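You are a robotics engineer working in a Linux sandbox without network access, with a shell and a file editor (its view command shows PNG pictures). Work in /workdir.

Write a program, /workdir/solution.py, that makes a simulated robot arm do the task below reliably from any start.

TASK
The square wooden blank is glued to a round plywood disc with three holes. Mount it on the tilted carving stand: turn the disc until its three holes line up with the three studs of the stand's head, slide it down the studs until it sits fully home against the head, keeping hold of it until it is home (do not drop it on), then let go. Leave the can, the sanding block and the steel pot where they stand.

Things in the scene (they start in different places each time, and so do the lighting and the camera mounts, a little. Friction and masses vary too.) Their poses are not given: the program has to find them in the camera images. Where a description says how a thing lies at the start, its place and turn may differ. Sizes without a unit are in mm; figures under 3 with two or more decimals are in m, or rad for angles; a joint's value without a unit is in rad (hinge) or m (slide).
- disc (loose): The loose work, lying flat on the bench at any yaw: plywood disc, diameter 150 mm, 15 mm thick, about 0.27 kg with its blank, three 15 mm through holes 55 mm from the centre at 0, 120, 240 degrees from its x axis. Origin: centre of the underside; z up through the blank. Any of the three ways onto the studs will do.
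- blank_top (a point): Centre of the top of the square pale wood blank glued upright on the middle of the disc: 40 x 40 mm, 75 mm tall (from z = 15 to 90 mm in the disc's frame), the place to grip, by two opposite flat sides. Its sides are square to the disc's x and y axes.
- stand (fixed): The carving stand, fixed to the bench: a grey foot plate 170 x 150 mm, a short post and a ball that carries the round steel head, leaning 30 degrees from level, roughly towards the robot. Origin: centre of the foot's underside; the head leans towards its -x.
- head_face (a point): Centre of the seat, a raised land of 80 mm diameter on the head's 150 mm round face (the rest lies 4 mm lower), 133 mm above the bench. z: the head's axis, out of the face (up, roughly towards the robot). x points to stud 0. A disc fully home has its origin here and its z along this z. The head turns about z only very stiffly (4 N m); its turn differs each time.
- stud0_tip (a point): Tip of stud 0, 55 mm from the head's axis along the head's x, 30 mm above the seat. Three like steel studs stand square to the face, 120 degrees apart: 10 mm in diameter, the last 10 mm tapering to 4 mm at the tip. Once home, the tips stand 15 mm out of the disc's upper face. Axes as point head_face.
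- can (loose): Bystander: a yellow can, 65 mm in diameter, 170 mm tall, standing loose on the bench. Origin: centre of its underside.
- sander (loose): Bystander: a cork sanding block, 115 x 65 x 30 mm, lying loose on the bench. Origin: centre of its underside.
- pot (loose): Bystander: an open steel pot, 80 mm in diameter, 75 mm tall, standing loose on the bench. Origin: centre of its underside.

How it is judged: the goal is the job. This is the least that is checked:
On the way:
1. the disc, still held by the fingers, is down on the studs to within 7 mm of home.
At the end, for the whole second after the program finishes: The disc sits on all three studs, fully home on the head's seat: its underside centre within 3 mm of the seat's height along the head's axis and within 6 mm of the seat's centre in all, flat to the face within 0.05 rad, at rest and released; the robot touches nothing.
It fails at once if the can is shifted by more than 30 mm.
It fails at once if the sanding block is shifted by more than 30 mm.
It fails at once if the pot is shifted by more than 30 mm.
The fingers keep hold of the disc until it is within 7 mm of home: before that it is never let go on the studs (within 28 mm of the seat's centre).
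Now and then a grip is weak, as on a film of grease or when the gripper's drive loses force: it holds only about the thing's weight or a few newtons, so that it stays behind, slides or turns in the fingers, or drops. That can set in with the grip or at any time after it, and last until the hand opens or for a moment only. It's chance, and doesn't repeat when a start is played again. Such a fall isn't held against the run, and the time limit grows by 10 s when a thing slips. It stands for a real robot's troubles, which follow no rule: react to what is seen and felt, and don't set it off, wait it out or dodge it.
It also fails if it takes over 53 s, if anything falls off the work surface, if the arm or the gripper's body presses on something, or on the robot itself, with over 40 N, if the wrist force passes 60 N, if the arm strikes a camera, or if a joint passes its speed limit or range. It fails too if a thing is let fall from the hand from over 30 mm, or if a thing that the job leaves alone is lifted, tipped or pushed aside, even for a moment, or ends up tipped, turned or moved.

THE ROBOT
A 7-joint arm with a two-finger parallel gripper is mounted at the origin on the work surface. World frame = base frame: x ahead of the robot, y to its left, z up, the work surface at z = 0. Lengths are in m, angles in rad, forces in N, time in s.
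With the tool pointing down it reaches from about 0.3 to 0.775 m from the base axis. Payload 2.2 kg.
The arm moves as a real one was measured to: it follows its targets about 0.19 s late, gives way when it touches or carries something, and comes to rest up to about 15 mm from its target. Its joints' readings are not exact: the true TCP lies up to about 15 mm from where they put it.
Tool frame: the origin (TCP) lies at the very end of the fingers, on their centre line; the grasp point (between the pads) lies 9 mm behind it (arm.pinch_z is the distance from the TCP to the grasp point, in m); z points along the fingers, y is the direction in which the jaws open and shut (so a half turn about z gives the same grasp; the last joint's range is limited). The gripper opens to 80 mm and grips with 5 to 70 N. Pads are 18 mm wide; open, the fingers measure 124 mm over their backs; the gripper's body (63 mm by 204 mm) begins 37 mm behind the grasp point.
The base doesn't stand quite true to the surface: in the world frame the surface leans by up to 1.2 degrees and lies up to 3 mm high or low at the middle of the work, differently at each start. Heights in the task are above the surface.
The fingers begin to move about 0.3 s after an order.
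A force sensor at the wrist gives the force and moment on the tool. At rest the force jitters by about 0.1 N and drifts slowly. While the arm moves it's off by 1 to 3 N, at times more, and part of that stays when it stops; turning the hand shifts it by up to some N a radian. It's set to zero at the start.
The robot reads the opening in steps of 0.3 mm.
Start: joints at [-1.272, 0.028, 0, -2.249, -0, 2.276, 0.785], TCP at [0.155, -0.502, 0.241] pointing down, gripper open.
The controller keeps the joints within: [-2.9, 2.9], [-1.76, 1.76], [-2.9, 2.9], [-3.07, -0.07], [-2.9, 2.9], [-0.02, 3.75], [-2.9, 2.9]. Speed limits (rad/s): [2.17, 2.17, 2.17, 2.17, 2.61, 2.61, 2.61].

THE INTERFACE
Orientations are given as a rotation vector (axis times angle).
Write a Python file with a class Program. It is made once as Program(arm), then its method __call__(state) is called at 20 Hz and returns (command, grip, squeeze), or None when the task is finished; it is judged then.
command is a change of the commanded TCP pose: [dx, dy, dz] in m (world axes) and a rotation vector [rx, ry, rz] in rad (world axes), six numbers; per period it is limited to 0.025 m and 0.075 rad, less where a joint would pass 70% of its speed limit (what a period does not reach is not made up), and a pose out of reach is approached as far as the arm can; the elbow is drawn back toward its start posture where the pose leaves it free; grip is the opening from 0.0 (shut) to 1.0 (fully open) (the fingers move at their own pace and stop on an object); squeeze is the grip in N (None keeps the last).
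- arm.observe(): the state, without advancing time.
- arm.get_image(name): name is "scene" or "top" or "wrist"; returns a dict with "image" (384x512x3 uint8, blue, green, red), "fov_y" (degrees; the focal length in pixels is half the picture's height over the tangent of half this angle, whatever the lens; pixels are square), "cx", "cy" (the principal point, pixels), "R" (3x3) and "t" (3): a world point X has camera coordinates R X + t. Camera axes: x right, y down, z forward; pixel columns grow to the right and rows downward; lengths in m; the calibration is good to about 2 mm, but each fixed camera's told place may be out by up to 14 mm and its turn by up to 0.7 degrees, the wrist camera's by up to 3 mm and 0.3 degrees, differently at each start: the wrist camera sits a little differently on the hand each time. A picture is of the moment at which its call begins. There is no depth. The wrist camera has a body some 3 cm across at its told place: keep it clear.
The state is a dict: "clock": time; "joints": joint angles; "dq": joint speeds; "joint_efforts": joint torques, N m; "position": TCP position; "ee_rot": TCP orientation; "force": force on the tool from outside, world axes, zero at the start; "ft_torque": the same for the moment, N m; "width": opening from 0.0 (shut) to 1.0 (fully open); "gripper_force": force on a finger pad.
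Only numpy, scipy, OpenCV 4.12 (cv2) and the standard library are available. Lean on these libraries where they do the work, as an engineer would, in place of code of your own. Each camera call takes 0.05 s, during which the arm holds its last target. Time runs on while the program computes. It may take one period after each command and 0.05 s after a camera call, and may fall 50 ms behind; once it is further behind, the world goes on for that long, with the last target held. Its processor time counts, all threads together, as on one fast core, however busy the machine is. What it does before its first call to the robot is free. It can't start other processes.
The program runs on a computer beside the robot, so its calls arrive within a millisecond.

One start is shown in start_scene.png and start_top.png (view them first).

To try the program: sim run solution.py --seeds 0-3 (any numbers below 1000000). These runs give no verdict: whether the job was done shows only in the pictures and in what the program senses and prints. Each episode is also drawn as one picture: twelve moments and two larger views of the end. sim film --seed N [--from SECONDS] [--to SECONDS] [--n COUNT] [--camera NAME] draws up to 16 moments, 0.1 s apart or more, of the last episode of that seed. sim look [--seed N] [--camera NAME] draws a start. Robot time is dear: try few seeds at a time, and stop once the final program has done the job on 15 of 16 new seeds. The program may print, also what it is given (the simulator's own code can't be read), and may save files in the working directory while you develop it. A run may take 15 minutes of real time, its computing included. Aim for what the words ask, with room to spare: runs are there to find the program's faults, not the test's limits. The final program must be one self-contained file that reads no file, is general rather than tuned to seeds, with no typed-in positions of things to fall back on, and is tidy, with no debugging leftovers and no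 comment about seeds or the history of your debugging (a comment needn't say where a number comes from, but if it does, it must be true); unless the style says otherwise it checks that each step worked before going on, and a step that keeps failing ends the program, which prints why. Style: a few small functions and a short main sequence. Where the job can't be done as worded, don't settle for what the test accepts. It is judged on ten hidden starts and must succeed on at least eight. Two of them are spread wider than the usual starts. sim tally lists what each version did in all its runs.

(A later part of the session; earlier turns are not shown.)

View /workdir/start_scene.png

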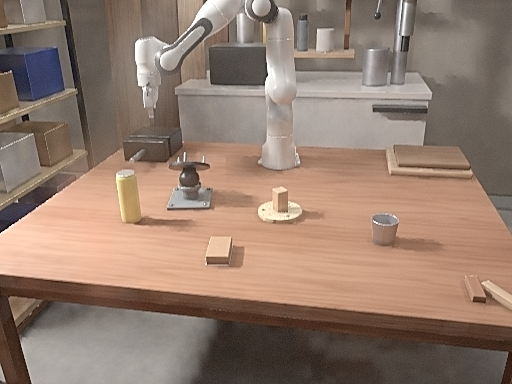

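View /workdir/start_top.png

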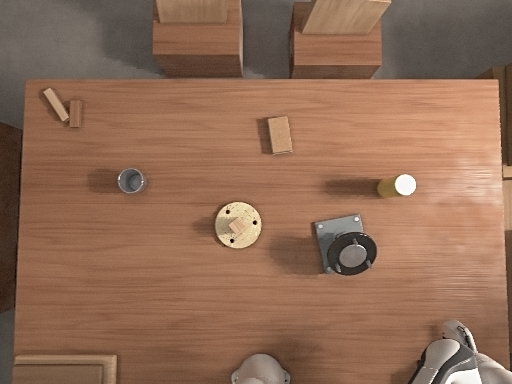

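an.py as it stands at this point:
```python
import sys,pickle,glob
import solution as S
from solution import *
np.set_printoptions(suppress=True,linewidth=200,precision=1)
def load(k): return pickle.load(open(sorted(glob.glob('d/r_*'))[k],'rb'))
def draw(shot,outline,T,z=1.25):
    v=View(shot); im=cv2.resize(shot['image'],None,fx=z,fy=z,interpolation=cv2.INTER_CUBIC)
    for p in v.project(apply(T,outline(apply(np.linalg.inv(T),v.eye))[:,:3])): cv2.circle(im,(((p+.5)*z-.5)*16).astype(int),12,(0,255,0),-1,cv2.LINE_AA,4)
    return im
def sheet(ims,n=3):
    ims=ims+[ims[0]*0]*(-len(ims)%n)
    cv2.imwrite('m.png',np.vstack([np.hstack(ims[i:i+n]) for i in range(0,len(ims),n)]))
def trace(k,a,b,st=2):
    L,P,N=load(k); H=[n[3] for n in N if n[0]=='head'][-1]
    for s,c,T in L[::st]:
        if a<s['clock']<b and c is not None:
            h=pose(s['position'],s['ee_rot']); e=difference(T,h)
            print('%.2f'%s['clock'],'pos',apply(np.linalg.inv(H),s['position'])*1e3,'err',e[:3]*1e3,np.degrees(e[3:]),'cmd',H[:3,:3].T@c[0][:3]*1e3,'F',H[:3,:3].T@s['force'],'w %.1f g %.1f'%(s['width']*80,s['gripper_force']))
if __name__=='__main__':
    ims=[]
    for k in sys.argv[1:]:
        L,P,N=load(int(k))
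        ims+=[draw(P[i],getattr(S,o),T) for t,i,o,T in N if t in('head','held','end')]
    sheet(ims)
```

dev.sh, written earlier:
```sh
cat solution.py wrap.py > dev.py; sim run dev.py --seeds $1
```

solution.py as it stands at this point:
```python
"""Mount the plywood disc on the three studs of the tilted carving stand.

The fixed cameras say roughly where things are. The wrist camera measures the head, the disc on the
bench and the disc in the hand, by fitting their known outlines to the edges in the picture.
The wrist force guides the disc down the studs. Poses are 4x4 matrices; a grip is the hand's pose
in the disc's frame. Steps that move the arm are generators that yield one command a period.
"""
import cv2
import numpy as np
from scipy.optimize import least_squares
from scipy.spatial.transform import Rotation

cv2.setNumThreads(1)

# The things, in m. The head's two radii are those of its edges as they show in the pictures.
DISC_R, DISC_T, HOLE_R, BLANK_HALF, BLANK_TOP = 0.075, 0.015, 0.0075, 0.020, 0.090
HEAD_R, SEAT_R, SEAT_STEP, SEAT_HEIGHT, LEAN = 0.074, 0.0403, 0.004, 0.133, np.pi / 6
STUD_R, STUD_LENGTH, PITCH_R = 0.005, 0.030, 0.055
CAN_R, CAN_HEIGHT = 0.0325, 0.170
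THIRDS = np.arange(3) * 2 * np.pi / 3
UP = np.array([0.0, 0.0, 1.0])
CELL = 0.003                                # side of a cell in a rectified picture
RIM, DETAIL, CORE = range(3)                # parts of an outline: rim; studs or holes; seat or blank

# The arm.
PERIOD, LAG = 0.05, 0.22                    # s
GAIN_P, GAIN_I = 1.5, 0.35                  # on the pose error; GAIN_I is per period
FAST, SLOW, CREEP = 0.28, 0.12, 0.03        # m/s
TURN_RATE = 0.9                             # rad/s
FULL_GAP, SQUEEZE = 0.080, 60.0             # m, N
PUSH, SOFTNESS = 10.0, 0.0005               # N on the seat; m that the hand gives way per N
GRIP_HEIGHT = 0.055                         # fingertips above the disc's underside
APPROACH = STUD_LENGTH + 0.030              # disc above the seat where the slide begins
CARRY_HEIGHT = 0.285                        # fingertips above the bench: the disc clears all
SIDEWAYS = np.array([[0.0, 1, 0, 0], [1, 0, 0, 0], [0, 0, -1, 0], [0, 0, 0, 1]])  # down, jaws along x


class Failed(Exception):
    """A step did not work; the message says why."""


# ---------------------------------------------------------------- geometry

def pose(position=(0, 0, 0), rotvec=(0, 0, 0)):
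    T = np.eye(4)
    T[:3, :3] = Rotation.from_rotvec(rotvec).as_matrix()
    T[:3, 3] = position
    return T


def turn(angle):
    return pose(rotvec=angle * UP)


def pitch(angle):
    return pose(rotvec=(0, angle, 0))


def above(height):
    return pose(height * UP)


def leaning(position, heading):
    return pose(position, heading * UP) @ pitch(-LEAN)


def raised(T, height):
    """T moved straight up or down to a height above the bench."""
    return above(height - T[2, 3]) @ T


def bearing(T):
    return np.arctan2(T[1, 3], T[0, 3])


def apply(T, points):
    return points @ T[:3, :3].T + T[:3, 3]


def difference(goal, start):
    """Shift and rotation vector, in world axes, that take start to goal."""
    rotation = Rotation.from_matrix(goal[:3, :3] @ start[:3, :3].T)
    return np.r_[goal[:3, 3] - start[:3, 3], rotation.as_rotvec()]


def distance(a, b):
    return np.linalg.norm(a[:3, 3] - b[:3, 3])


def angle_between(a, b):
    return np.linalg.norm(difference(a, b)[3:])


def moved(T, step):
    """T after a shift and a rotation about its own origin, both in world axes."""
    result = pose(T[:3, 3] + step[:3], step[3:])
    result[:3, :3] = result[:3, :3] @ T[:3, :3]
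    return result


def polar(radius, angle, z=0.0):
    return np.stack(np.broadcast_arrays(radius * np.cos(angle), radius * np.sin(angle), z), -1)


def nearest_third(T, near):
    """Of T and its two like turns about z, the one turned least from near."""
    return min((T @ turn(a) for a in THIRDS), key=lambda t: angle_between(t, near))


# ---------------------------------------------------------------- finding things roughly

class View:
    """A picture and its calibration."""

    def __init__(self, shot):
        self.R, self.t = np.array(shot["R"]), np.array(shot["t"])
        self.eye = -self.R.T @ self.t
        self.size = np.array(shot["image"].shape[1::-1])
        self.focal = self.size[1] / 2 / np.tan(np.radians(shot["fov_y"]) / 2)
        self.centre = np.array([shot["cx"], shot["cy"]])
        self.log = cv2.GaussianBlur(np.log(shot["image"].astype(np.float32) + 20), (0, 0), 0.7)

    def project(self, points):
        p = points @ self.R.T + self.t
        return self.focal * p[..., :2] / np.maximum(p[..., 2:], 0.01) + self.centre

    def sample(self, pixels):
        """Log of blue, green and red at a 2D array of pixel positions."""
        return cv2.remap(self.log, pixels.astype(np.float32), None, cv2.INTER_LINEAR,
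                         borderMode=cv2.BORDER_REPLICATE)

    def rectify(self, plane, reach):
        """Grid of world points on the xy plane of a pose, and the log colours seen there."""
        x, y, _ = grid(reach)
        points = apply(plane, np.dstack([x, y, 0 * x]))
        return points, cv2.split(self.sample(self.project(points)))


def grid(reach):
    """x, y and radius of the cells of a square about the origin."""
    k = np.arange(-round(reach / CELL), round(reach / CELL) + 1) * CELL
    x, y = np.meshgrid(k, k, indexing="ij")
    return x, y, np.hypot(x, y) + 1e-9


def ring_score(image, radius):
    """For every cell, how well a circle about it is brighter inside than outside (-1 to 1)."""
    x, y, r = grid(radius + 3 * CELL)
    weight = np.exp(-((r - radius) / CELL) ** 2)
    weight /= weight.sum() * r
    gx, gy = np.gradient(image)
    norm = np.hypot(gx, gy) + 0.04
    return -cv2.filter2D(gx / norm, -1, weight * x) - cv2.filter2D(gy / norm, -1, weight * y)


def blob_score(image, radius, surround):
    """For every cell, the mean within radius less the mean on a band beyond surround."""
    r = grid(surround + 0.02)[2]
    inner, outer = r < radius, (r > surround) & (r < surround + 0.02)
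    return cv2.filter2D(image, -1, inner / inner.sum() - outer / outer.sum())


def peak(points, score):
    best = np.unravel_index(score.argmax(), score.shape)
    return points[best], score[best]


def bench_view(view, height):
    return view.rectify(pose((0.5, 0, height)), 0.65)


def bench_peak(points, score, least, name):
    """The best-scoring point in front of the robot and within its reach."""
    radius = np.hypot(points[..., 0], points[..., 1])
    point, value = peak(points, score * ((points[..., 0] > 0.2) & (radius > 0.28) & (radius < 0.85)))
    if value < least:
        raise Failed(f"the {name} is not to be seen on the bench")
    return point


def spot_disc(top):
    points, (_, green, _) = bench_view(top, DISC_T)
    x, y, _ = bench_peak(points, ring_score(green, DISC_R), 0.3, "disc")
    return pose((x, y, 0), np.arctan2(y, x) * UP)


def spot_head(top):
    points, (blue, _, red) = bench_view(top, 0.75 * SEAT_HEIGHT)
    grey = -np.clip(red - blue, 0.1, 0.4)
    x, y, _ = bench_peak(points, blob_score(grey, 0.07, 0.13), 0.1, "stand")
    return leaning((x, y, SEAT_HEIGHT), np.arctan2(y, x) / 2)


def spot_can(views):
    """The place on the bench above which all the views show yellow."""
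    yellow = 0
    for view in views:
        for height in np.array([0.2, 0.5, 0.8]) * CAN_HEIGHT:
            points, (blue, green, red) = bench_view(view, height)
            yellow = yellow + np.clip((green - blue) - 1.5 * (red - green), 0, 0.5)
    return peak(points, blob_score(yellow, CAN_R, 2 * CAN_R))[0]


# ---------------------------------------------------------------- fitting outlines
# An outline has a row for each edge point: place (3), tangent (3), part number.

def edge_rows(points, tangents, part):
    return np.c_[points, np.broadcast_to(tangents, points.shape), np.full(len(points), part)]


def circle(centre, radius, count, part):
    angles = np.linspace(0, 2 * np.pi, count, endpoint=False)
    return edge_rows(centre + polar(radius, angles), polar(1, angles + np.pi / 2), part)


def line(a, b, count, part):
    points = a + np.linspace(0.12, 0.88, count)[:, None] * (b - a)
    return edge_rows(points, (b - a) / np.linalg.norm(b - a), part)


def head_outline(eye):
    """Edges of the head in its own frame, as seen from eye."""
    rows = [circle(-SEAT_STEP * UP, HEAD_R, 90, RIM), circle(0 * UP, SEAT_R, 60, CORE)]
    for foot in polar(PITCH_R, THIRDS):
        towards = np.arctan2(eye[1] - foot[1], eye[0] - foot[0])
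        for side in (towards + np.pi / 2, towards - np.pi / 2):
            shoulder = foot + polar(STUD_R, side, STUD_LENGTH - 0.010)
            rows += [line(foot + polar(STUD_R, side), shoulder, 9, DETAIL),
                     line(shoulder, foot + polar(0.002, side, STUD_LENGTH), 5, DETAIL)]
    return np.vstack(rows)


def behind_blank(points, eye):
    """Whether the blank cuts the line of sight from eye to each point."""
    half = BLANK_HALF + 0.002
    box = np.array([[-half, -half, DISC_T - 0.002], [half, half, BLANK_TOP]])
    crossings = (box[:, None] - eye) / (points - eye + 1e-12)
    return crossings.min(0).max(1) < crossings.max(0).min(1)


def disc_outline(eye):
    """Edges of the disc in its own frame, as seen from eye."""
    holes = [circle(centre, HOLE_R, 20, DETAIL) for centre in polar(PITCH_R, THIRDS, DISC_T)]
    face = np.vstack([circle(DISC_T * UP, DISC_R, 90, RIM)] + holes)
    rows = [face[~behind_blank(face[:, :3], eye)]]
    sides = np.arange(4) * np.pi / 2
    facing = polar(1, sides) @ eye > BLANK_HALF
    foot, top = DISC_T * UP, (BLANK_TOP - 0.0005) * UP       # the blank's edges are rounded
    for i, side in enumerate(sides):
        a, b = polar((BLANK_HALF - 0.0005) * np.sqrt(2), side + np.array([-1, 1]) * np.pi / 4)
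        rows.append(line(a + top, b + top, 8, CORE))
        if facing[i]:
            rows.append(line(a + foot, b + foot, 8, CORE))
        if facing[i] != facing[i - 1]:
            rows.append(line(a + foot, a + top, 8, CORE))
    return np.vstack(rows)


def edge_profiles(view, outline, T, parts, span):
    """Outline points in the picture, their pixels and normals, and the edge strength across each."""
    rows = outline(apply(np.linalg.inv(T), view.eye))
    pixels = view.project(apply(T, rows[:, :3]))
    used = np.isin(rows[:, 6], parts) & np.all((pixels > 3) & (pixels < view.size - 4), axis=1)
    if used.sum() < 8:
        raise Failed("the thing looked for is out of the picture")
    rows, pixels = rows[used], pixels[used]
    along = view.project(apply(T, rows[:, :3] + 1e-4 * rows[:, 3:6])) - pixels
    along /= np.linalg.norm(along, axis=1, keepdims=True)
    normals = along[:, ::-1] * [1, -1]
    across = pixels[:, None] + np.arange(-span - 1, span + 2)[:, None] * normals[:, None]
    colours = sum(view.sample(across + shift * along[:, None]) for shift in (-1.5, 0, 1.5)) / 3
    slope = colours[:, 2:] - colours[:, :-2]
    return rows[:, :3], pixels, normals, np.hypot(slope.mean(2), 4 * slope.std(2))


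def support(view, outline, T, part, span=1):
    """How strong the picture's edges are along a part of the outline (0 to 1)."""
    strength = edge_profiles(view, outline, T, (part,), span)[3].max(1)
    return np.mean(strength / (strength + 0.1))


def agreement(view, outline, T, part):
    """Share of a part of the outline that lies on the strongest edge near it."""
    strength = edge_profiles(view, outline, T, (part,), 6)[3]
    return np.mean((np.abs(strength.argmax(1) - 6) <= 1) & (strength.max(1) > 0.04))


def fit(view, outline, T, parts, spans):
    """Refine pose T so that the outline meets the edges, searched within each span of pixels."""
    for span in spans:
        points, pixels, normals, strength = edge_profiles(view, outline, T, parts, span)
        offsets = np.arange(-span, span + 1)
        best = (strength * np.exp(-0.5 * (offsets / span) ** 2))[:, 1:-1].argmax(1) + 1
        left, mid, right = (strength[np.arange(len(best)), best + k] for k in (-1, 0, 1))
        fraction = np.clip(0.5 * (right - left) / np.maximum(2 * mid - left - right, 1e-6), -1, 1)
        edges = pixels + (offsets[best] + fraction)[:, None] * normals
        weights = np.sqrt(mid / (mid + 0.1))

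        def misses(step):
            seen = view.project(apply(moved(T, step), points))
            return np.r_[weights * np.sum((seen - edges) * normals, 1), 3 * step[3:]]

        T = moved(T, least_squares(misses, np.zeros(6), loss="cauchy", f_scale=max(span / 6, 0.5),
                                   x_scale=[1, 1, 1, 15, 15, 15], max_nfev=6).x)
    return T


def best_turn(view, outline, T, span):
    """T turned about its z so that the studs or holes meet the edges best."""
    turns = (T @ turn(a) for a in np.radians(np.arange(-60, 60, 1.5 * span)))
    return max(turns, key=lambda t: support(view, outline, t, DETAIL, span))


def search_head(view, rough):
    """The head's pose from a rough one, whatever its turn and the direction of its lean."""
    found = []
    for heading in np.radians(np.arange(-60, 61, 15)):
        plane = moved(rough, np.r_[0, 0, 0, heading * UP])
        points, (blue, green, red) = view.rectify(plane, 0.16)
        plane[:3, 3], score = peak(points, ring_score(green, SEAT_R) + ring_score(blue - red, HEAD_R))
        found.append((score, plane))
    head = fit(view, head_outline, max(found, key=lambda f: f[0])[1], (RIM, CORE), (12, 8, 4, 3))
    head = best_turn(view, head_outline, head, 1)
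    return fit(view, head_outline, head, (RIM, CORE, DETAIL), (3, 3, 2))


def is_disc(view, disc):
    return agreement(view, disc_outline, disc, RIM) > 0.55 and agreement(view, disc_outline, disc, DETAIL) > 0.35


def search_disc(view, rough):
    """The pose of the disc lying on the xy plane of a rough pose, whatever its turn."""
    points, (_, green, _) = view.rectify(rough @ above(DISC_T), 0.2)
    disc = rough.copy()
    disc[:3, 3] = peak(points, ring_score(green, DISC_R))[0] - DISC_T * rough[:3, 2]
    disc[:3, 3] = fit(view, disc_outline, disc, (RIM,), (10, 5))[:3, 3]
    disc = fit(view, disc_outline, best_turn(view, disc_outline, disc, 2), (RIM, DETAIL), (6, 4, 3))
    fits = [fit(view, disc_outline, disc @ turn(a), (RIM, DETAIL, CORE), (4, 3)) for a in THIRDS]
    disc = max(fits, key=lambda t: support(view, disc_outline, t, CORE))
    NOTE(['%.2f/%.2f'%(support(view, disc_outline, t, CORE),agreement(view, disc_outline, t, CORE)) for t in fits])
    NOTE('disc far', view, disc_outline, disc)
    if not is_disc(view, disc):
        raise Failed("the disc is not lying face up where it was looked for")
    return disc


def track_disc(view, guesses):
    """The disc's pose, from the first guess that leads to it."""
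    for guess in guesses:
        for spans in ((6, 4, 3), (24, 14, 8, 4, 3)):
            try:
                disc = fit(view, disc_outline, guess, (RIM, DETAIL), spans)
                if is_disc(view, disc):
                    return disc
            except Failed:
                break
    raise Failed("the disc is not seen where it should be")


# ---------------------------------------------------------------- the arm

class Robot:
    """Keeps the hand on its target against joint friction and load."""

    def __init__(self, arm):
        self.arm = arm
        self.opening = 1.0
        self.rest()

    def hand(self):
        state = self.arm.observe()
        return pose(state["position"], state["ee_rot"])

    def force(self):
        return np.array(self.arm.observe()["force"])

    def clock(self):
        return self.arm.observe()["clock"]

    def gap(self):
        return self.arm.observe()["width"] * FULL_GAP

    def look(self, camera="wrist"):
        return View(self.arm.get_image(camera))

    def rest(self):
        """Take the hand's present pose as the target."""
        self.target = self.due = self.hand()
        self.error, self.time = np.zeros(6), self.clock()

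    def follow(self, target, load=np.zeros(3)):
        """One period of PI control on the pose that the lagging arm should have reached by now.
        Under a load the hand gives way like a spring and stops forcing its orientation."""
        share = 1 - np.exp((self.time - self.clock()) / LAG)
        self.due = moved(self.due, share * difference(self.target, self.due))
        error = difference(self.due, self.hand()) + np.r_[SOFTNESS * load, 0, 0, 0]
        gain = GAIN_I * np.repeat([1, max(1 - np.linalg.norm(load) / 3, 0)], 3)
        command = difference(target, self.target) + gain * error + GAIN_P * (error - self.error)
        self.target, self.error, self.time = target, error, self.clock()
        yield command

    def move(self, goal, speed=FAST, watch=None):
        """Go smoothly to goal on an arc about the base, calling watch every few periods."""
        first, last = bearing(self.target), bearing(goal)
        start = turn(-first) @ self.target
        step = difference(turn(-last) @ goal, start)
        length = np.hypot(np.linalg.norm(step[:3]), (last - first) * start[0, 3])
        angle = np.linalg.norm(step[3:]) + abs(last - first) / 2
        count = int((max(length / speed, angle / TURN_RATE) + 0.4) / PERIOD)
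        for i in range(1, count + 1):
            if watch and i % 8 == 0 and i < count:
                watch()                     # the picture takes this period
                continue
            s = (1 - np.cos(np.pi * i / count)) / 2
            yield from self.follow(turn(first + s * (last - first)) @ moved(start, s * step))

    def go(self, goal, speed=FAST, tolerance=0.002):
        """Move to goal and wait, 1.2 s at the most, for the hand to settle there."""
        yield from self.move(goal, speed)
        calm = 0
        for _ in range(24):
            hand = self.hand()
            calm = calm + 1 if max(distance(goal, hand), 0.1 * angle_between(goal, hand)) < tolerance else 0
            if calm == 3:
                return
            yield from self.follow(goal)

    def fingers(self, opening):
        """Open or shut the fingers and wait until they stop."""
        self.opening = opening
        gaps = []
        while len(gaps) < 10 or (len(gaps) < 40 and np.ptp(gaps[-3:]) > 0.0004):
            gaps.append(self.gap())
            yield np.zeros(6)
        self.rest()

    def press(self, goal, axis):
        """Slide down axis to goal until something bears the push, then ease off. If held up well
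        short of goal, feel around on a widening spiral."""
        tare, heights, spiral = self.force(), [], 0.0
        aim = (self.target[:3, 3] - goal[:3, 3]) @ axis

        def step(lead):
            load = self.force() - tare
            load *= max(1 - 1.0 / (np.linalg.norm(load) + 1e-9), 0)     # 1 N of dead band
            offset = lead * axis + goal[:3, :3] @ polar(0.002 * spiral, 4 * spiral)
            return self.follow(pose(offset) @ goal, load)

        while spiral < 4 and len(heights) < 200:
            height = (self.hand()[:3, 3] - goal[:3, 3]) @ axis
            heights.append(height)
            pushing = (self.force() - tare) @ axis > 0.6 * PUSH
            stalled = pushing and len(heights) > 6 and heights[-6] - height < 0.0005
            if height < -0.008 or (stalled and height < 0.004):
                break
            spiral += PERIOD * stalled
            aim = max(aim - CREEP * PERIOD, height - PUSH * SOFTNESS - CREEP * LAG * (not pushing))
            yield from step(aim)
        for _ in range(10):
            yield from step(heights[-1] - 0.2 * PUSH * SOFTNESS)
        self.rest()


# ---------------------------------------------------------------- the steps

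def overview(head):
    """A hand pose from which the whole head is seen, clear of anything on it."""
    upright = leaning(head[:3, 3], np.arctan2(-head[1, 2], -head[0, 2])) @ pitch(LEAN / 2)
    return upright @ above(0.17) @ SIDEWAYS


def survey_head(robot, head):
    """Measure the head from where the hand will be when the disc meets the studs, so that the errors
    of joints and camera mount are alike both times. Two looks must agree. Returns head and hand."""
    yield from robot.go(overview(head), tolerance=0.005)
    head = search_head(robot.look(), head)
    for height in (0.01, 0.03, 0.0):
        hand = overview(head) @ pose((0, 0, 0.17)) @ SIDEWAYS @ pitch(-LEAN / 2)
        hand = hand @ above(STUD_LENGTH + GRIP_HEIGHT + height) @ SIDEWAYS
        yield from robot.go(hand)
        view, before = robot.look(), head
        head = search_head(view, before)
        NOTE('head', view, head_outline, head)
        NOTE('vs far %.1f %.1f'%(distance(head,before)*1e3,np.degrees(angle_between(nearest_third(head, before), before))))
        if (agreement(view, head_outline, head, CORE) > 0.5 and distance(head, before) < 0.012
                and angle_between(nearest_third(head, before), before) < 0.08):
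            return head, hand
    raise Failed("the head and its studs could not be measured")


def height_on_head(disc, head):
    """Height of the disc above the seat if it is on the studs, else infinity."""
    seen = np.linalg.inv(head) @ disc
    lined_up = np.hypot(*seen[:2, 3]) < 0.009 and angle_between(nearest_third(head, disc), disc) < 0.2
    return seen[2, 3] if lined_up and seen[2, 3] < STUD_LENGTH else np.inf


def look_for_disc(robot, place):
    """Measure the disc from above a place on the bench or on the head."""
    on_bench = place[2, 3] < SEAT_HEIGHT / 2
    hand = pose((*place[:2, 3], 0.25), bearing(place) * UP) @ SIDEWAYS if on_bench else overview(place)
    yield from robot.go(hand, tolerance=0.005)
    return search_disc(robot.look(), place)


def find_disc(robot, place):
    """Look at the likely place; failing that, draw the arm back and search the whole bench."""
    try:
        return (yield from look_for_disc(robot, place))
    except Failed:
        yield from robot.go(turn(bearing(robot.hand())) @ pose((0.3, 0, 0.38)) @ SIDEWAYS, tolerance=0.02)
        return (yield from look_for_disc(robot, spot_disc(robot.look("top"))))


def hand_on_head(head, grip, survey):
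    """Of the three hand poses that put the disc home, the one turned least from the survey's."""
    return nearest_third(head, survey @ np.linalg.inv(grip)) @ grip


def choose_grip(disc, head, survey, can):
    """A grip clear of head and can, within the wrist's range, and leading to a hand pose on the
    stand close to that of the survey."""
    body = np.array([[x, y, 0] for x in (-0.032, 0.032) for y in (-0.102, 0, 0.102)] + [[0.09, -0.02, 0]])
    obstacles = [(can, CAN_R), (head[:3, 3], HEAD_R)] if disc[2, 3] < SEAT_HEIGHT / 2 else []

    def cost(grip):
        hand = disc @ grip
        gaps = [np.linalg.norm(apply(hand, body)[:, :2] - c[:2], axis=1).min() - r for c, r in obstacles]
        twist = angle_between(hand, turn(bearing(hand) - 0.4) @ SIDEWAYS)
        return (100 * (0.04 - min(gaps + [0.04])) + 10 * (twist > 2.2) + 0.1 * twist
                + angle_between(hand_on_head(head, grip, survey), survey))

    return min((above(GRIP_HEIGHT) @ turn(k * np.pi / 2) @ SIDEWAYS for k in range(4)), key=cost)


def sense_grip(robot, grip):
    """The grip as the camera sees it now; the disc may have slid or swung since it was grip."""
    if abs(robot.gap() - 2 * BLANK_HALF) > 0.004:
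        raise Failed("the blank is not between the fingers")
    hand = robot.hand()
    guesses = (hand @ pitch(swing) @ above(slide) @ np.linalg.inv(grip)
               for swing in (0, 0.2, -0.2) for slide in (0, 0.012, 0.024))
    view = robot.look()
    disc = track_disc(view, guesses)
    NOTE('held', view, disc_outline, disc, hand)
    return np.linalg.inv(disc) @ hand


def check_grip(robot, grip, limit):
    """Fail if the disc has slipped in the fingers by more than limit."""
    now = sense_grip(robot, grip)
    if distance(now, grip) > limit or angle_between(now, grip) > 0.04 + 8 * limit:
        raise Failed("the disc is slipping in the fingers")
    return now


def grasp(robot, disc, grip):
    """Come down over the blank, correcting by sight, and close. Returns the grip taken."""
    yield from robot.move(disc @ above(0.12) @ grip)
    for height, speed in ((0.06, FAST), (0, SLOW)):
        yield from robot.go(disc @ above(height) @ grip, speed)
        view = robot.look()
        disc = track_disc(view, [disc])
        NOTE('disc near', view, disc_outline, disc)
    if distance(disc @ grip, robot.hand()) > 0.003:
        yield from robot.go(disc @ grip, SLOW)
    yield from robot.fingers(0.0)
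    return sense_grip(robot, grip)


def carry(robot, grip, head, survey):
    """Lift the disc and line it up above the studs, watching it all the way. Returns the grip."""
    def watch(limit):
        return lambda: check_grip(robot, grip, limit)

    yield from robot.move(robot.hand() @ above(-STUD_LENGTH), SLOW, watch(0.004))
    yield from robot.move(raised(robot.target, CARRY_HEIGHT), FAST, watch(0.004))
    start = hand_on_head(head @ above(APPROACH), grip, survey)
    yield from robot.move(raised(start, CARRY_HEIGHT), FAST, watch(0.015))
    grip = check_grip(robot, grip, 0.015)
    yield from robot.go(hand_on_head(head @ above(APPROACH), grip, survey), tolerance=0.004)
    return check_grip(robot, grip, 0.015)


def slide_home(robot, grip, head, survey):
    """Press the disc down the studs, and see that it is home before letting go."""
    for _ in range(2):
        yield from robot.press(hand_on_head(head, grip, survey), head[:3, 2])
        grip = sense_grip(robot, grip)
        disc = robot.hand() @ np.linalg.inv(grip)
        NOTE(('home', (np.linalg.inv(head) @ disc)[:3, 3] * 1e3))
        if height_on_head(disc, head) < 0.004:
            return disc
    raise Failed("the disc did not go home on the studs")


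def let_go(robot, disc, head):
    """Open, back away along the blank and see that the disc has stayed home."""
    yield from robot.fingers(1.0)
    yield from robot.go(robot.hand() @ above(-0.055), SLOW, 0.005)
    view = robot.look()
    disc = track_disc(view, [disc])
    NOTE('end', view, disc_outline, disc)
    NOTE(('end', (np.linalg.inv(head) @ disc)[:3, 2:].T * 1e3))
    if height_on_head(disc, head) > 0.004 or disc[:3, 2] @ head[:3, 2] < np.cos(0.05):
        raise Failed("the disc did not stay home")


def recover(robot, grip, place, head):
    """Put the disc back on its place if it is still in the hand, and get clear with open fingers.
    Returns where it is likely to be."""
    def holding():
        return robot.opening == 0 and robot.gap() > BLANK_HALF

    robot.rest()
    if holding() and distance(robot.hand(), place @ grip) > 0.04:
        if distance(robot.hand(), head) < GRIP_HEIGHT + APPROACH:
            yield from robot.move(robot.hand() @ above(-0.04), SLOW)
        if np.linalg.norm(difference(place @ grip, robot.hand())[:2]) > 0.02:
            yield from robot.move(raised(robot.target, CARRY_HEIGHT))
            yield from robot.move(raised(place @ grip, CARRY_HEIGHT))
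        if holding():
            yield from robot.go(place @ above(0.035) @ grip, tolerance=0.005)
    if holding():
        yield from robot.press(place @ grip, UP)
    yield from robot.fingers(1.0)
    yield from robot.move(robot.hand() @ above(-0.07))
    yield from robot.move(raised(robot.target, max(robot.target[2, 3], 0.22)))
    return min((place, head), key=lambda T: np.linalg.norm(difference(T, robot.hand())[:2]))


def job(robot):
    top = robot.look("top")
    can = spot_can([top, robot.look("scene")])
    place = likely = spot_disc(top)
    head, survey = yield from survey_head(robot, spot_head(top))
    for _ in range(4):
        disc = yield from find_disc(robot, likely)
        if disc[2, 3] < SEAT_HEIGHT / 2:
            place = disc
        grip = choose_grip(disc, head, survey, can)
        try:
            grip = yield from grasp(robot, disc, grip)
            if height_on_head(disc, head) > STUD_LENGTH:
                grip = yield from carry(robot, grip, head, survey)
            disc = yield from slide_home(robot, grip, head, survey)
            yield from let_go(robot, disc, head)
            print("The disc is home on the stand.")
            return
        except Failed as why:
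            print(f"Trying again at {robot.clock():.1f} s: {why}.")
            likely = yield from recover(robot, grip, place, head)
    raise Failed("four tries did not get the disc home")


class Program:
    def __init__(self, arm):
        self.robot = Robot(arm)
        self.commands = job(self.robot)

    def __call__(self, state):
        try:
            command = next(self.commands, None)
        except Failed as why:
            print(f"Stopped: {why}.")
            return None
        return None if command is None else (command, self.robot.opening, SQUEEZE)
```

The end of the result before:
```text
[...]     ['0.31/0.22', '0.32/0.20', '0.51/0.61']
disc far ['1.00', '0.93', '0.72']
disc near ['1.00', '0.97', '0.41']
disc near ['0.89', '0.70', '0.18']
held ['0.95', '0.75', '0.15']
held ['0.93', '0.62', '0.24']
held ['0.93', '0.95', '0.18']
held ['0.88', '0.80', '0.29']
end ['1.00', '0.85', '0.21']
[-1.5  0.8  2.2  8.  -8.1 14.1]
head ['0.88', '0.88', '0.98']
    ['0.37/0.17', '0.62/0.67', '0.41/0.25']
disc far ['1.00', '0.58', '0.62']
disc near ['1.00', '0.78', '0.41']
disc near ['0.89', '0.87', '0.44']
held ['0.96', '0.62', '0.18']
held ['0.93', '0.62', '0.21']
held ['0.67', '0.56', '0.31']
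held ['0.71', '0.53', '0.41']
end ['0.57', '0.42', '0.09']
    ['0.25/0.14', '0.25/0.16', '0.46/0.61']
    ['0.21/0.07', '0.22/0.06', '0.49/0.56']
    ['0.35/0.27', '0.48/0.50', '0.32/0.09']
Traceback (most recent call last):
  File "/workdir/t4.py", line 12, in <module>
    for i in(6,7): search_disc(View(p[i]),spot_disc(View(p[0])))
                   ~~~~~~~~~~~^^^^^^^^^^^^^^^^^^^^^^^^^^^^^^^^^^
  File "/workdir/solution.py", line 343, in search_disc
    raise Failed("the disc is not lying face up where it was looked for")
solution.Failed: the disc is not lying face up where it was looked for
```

```bash
cd /workdir; cat > t5.py <<'E'
from an import *
S.NOTE=lambda *a: None
S.is_disc=lambda *a: True
items=[]
for f in sorted(glob.glob('d/r_*')):
    L,P,N=pickle.load(open(f,'rb')); items+=[(t,P[i],T) for t,i,o,T in N if t!='head']
items=items[:15]
for f in sorted(glob.glob('d/p1_*')):
    log,p=pickle.load(open(f,'rb'))
    for i in(6,7): items.append(('p',p[i],search_disc(View(p[i]),spot_disc(View(p[0])))))
def m(v,T):
    out=[]
    for part in (0,1):
        st=edge_profiles(v,disc_outline,T,(part,),5)[3]; c=st[:,4:7].max(1)
        out+=[np.mean((c>.5*st.max(1))&(c>.08)),np.mean((c>.7*st.max(1))&(c>.1)),support(v,disc_outline,T,part)]
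    return out
rng=np.random.default_rng(0);bad=[]
np.set_printoptions(precision=2)
for t,s,T in items:
    v=View(s); ok=0
    for k in range(20):
        G=moved(T,rng.normal(0,1,6)*[.006,.006,.008,.08,.08,.05]); F=fit(v,disc_outline,G,(0,1),(24,14,8,4,3))
        if distance(F,T)>.004 or angle_between(F,T)>.08: bad.append(m(v,F)+[distance(F,T)*1e3,angle_between(F,T)])
        else: ok+=1
    print(t,np.array(m(v,T)),ok,T[:3,3]*1e3)
bad=np.array(bad);print(len(bad));print(bad[np.argsort(-bad[:,1]-bad[:,4])[:15]])
sheet([draw(s,disc_outline,T) for t,s,T in items[-6:]])
E
python3 t5.py
```

View /workdir/m.png

```text
disc far [1.   1.   0.8  1.   1.   0.81] 19 [551.91 134.46   7.38]
disc near [1.   1.   0.8  1.   1.   0.77] 16 [549.52 139.     5.48]
disc near [0.96 0.94 0.77 0.9  0.8  0.72] 8 [548.83 140.96   5.12]
held [0.95 0.95 0.75 0.9  0.82 0.72] 6 [545.93 139.93   5.2 ]
held [0.95 0.91 0.63 1.   0.8  0.64] 12 [542.37 139.01 235.08]
held [0.95 0.88 0.67 0.95 0.95 0.7 ] 8 [ 566.99 -206.03  186.8 ]
held [0.91 0.84 0.68 0.82 0.8  0.67] 12 [ 585.49 -207.52  136.58]
end [1.   1.   0.74 0.97 0.93 0.73] 14 [ 583.73 -209.05  135.49]
disc far [1.   1.   0.82 1.   0.95 0.87] 18 [ 532.17 -132.08    3.31]
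disc near [1.   1.   0.82 1.   0.97 0.84] 18 [ 534.67 -124.1     1.49]
disc near [0.92 0.92 0.76 0.96 0.93 0.79] 8 [ 534.99 -122.3     1.06]
held [0.96 0.96 0.78 0.8  0.75 0.7 ] 5 [ 535.16 -122.22    1.08]
held [0.96 0.96 0.7  0.78 0.76 0.63] 10 [ 532.11 -121.85  234.91]
held [0.8  0.71 0.6  0.76 0.69 0.61] 3 [506.36 219.67 194.68]
held [0.8  0.73 0.6  0.75 0.67 0.65] 6 [518.65 224.61 157.24]
p [1.   1.   0.77 1.   0.98 0.78] 18 [551.61 140.     7.12]
p [1.   0.97 0.75 0.95 0.93 0.75] 15 [550.43 143.2    6.11]
p [1.   1.   0.82 0.98 0.77 0.85] 20 [ 529.52 -129.68    2.52]
p [1.   1.   0.82 0.97 0.88 0.83] 14 [ 529.93 -125.78    1.82]
p [1.   1.   0.8  0.98 0.94 0.85] 18 [487.61 188.58   2.05]
p [1.   1.   0.8  1.   1.   0.84] 18 [486.27 191.65   0.96]
154
[[0.83 0.79 0.65 0.72 0.72 0.58 9.67 0.19]
 [0.83 0.79 0.65 0.72 0.72 0.58 9.62 0.19]
 [1.   1.   0.8  0.57 0.47 0.55 0.92 0.41]
 [1.   1.   0.8  0.55 0.45 0.55 0.92 0.41]
 [0.96 0.93 0.74 0.56 0.51 0.51 1.46 0.09]
 [1.   1.   0.77 0.43 0.35 0.49 1.03 0.36]
 [1.   1.   0.78 0.4  0.35 0.46 1.02 0.39]
 [0.74 0.64 0.6  0.72 0.68 0.53 1.61 0.1 ]
 [1.   1.   0.82 0.36 0.31 0.51 0.72 0.5 ]
 [1.   1.   0.82 0.36 0.31 0.51 0.72 0.5 ]
 [0.69 0.66 0.64 0.68 0.65 0.57 2.34 0.09]
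 [0.68 0.65 0.64 0.68 0.65 0.57 2.29 0.09]
 [0.65 0.61 0.64 0.75 0.69 0.68 5.77 0.21]
 [0.69 0.65 0.55 0.74 0.64 0.67 3.65 0.09]
 [0.88 0.76 0.64 0.57 0.53 0.48 9.61 0.33]]
```

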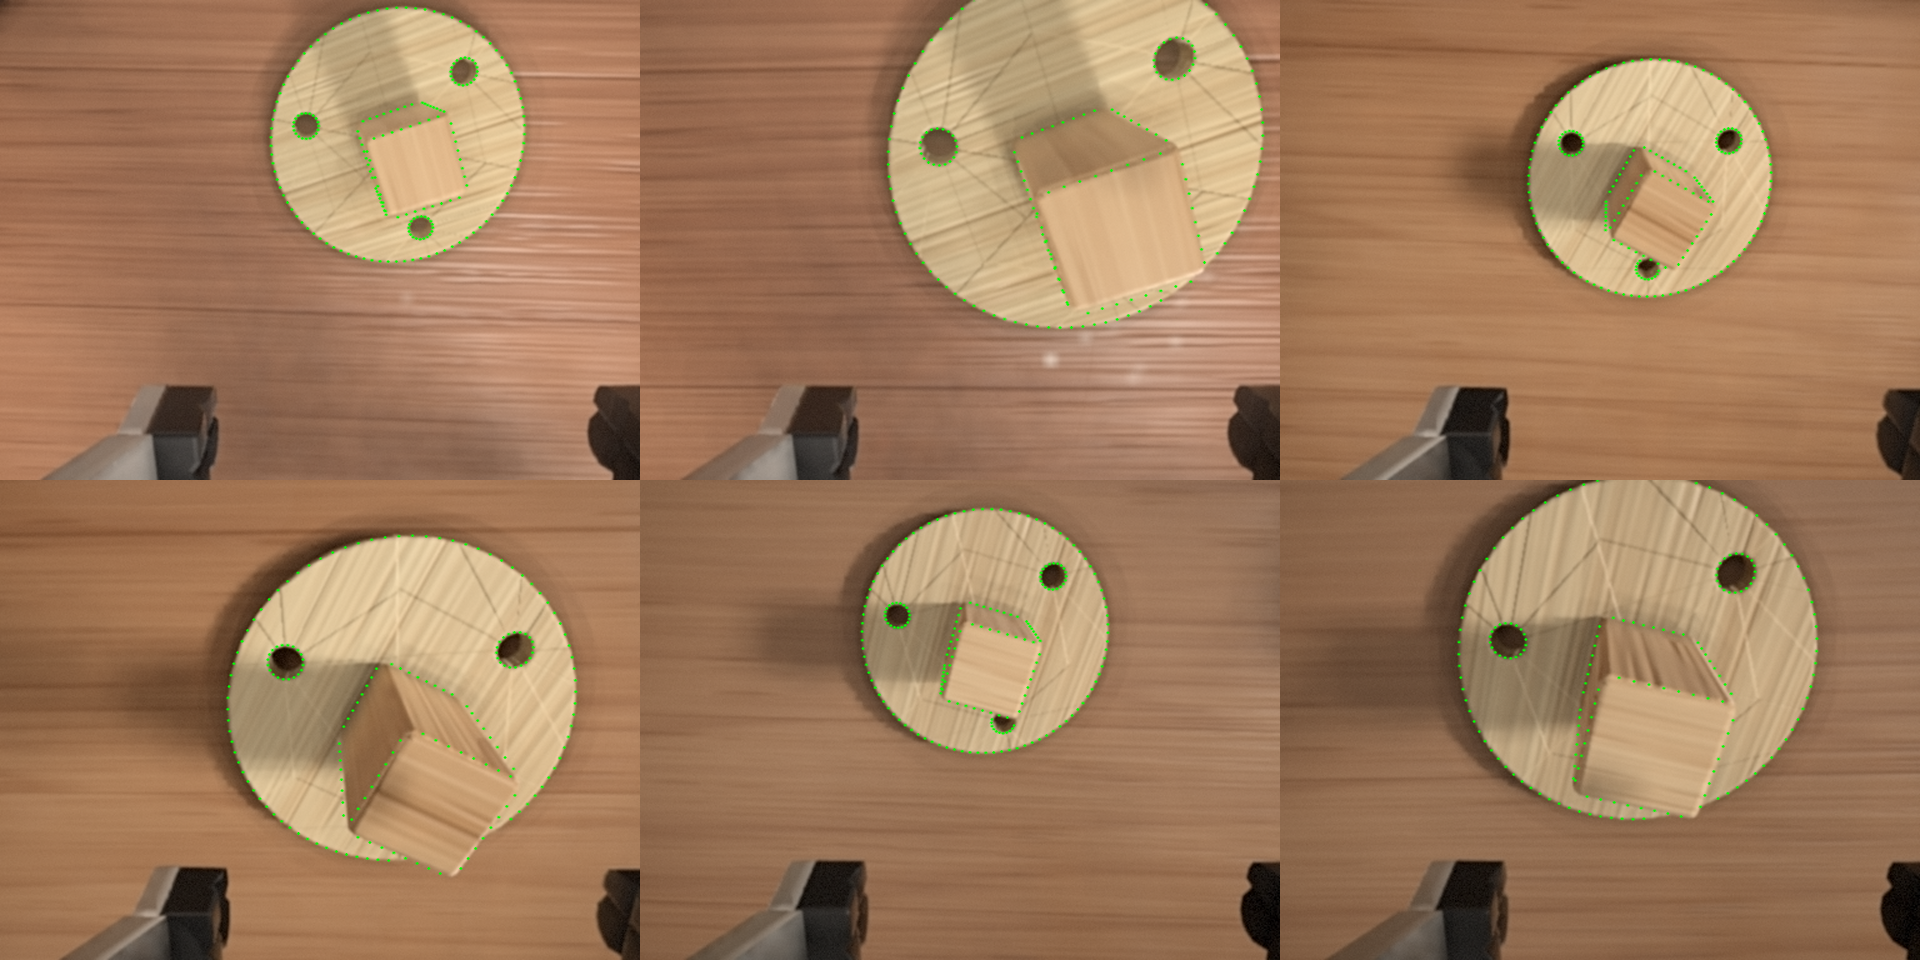

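```bash
cd /workdir; python3 - <<'E'
s=open('solution.py').read()
def rep(a,b):
    global s
    assert a in s,a
    s=s.replace(a,b)
def between(a,b,new):
    global s
    i=s.index(a);j=s.index(b,i);s=s[:i]+new+s[j:]
rep('''    used = np.isin(rows[:, 6], parts) & np.all((pixels > 3) & (pixels < view.size - 4), axis=1)
''','''    used = np.isin(rows[:, 6], parts) & unobstructed(pixels / view.size)
''')
rep('''def edge_profiles(''','''def unobstructed(places):
    """Whether places (0 to 1) are in the wrist picture and off the corners that the fingers fill."""
    fingers = (places[:, 1] > 0.78) & (np.abs(places[:, 0] - 0.67) > 0.19)
    return np.all(np.abs(places - 0.5) < 0.49, axis=1) & ~fingers


def edge_profiles(''')
between('def agreement','def fit(','''def agreement(view, outline, T, part):
    """Share of a part of the outline that lies on a clear edge."""
    strength = edge_profiles(view, outline, T, (part,), 5)[3]
    return np.mean(strength[:, 4:7].max(1) > np.maximum(0.5 * strength.max(1), 0.08))


''')
between('def is_disc','# ------------------------------------------------','''def disc_match(view, disc):
    """How well rim and holes agree with the picture (0 to 1)."""
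    return 0.6 * agreement(view, disc_outline, disc, RIM) + 0.4 * agreement(view, disc_outline, disc, DETAIL)


def centred(view, disc, reach):
    """The disc's pose shifted in its own plane to where its rim shows best."""
    points, (_, green, _) = view.rectify(disc @ above(DISC_T), reach)
    return pose(peak(points, ring_score(green, DISC_R))[0] - apply(disc, DISC_T * UP)) @ disc


def search_disc(view, rough):
    """The pose of the disc lying on the xy plane of a rough pose, whatever its turn."""
    disc = centred(view, rough, 0.2)
    disc[:3, 3] = fit(view, disc_outline, disc, (RIM,), (10, 5))[:3, 3]
    disc = fit(view, disc_outline, best_turn(view, disc_outline, disc, 2), (RIM, DETAIL), (6, 4, 3))
    fits = [fit(view, disc_outline, disc @ turn(a), (RIM, DETAIL, CORE), (4, 3)) for a in THIRDS]
    disc = max(fits, key=lambda t: support(view, disc_outline, t, CORE))
    NOTE(['%.2f'%(support(view, disc_outline, t, CORE)) for t in fits])
    NOTE('disc far', view, disc_outline, disc)
    if disc_match(view, disc) < 0.75:
        raise Failed("the disc is not lying face up where it was looked for")
    return disc


def track_disc(view, guesses):
    """The disc's pose, from the guess that leads to the best fit; a very good fit ends the search."""
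    best, match = None, 0.75
    for guess in guesses:
        for start, spans in ((guess, (5, 3, 3)), (centred(view, guess, 0.11), (12, 7, 4, 3))):
            with suppress(Failed):
                disc = fit(view, disc_outline, start, (RIM, DETAIL), spans)
                if (score := disc_match(view, disc)) > match:
                    best, match = disc, score
            if match > 0.88:
                return best
    if best is None:
        raise Failed("the disc is not seen where it should be")
    return best


''')
rep('import cv2\n','from contextlib import suppress\n\nimport cv2\n')
between('def sense_grip','def check_grip','''def sense_grip(robot, grip):
    """The grip as the camera sees it now; the blank may have slid since it was grip."""
    if abs(robot.gap() - 2 * BLANK_HALF) > 0.004:
        raise Failed("the blank is not between the fingers")
    hand, view = robot.hand(), robot.look()
    disc = track_disc(view, (hand @ above(slide) @ np.linalg.inv(grip) for slide in (0, 0.008, -0.008, 0.016)))
    NOTE('held', view, disc_outline, disc, hand)
    return np.linalg.inv(disc) @ hand


''')
open('solution.py','w').write(s)
E
cat > t5.py <<'E'
from an import *
import time
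S.NOTE=lambda *a: None
items=[]
for f in sorted(glob.glob('d/r_*')):
    L,P,N=pickle.load(open(f,'rb')); items+=[(t,P[i],T) for t,i,o,T in N if t!='head']
rng=np.random.default_rng(0)
np.set_printoptions(precision=2)
for t,s,T in items[:15]:
    v=View(s); ok=0;bad=[];t0=time.process_time()
    for k in range(20):
        G=moved(T,rng.normal(0,1,6)*[.006,.006,.004,.03,.03,.02])
        try: F=track_disc(v,[G])
        except Failed: continue
        if distance(F,T)>.003 or angle_between(F,T)>.05: bad.append('%.2f %.1f %.2f'%(disc_match(v,F),distance(F,T)*1e3,angle_between(F,T)))
        else: ok+=1
    print(t,'%.2f'%disc_match(v,T),ok,bad,'%.3f'%((time.process_time()-t0)/20))
E
python3 t5.py; sh dev.sh 2-3
```

```text
disc far 1.00 20 [] 0.025
disc near 1.00 20 [] 0.028
disc near 0.96 19 [] 0.030
held 0.96 19 [] 0.030
held 1.00 19 [] 0.028
held 0.98 17 ['0.82 3.8 0.11'] 0.029
held 0.92 20 [] 0.028
end 0.99 19 ['0.76 4.5 0.07'] 0.025
disc far 1.00 20 [] 0.026
disc near 1.00 19 [] 0.029
disc near 0.98 16 ['0.83 2.4 0.06'] 0.030
held 0.98 15 ['0.78 3.7 0.09', '0.81 2.1 0.05'] 0.029
held 0.98 17 [] 0.028
held 0.91 16 [] 0.029
held 0.90 16 ['0.77 1.9 0.06'] 0.028
seed 2: stopped at 15.04 s: the force at the wrist passed 60 N (15.04 s, 0.28 s of it while the program computed)
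  peaks (forces smoothed over 0.04 s; joint_speed as a share of its limit): {'wrist_N': 60.72, 'joint_speed': 0.73}
  printed:
    7.28 head [529.  223.2 137.8] [-27.8   7.6  49.5] yaw 5.5 1.00 0.43 0.93
    7.28 vs far 4.1 3.8 None
    10.12 ['0.36', '0.57', '0.39'] None
    10.12 disc far [ 533.1 -133.1    5.4] [-0.4  1.9 57.3] yaw 63.2 1.00 0.88 0.80
    13.88 disc near [ 535.9 -125.4    3.2] [-1.   1.2 57.3] yaw 63.5 1.00 0.93 0.74
seed 3: stopped at 42.77 s: the force at the wrist passed 60 N (42.77 s, 0.28 s of it while the program computed)
  peaks (forces smoothed over 0.04 s; joint_speed as a share of its limit): {'wrist_N': 60.34, 'joint_speed': 0.75}
  printed:
    6.62 head [ 491.5 -230.4  130.7] [-29.1  -1.2  49.4] yaw -46.5 1.00 0.70 1.00
    6.62 vs far 6.5 1.4 None
    9.82 ['0.59', '0.43', '0.37'] None
    9.82 disc far [487.8 185.3   1.6] [-2.1  0.8 57.3] yaw 75.7 1.00 1.00 0.75
    12.72 disc near [485.1 193.1   0.7] [-1.9  0.5 57.3] yaw 76.3 1.00 1.00 0.73
    Trying again at 14.9 s: the disc is not seen where it should be.
    19.27 ['0.51', '0.32', '0.26'] None
    19.27 disc far [466.7 245.5  -0.4] [-2.2  0.5 57.3] yaw 55.7 1.00 1.00 0.64
    22.77 disc near [466.2 255.4   1.8] [-2.2  0.4 57.3] yaw 56.8 1.00 1.00 0.84
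    Trying again at 24.9 s: the disc is not seen where it should be.
    29.48 ['0.55', '0.31', '0.33'] None
    29.48 disc far [473.5 305.5   1.1] [-2.7  0.  57.2] yaw 94.8 1.00 1.00 0.68
    32.33 disc near [474.9 309.7   1.5] [-2.1  0.5 57.3] yaw 94.8 1.00 1.00 0.80
    Trying again at 34.4 s: the disc is not seen where it should be.
    38.48 ['0.50', '0.28', '0.29'] None
    38.48 disc far [450.6 367.6   1.4] [-2.   0.5 57.3] yaw 48.8 1.00 0.96 0.54
    42.33 disc near [446.9 373.3   1.8] [-2.3  0.1 57.2] yaw 49.9 1.00 0.96 0.80
seed 2 drawn, picture: /workdir/pics/film_9_2.png
seed 3 drawn, picture: /workdir/pics/film_9_3.png
2 run
```

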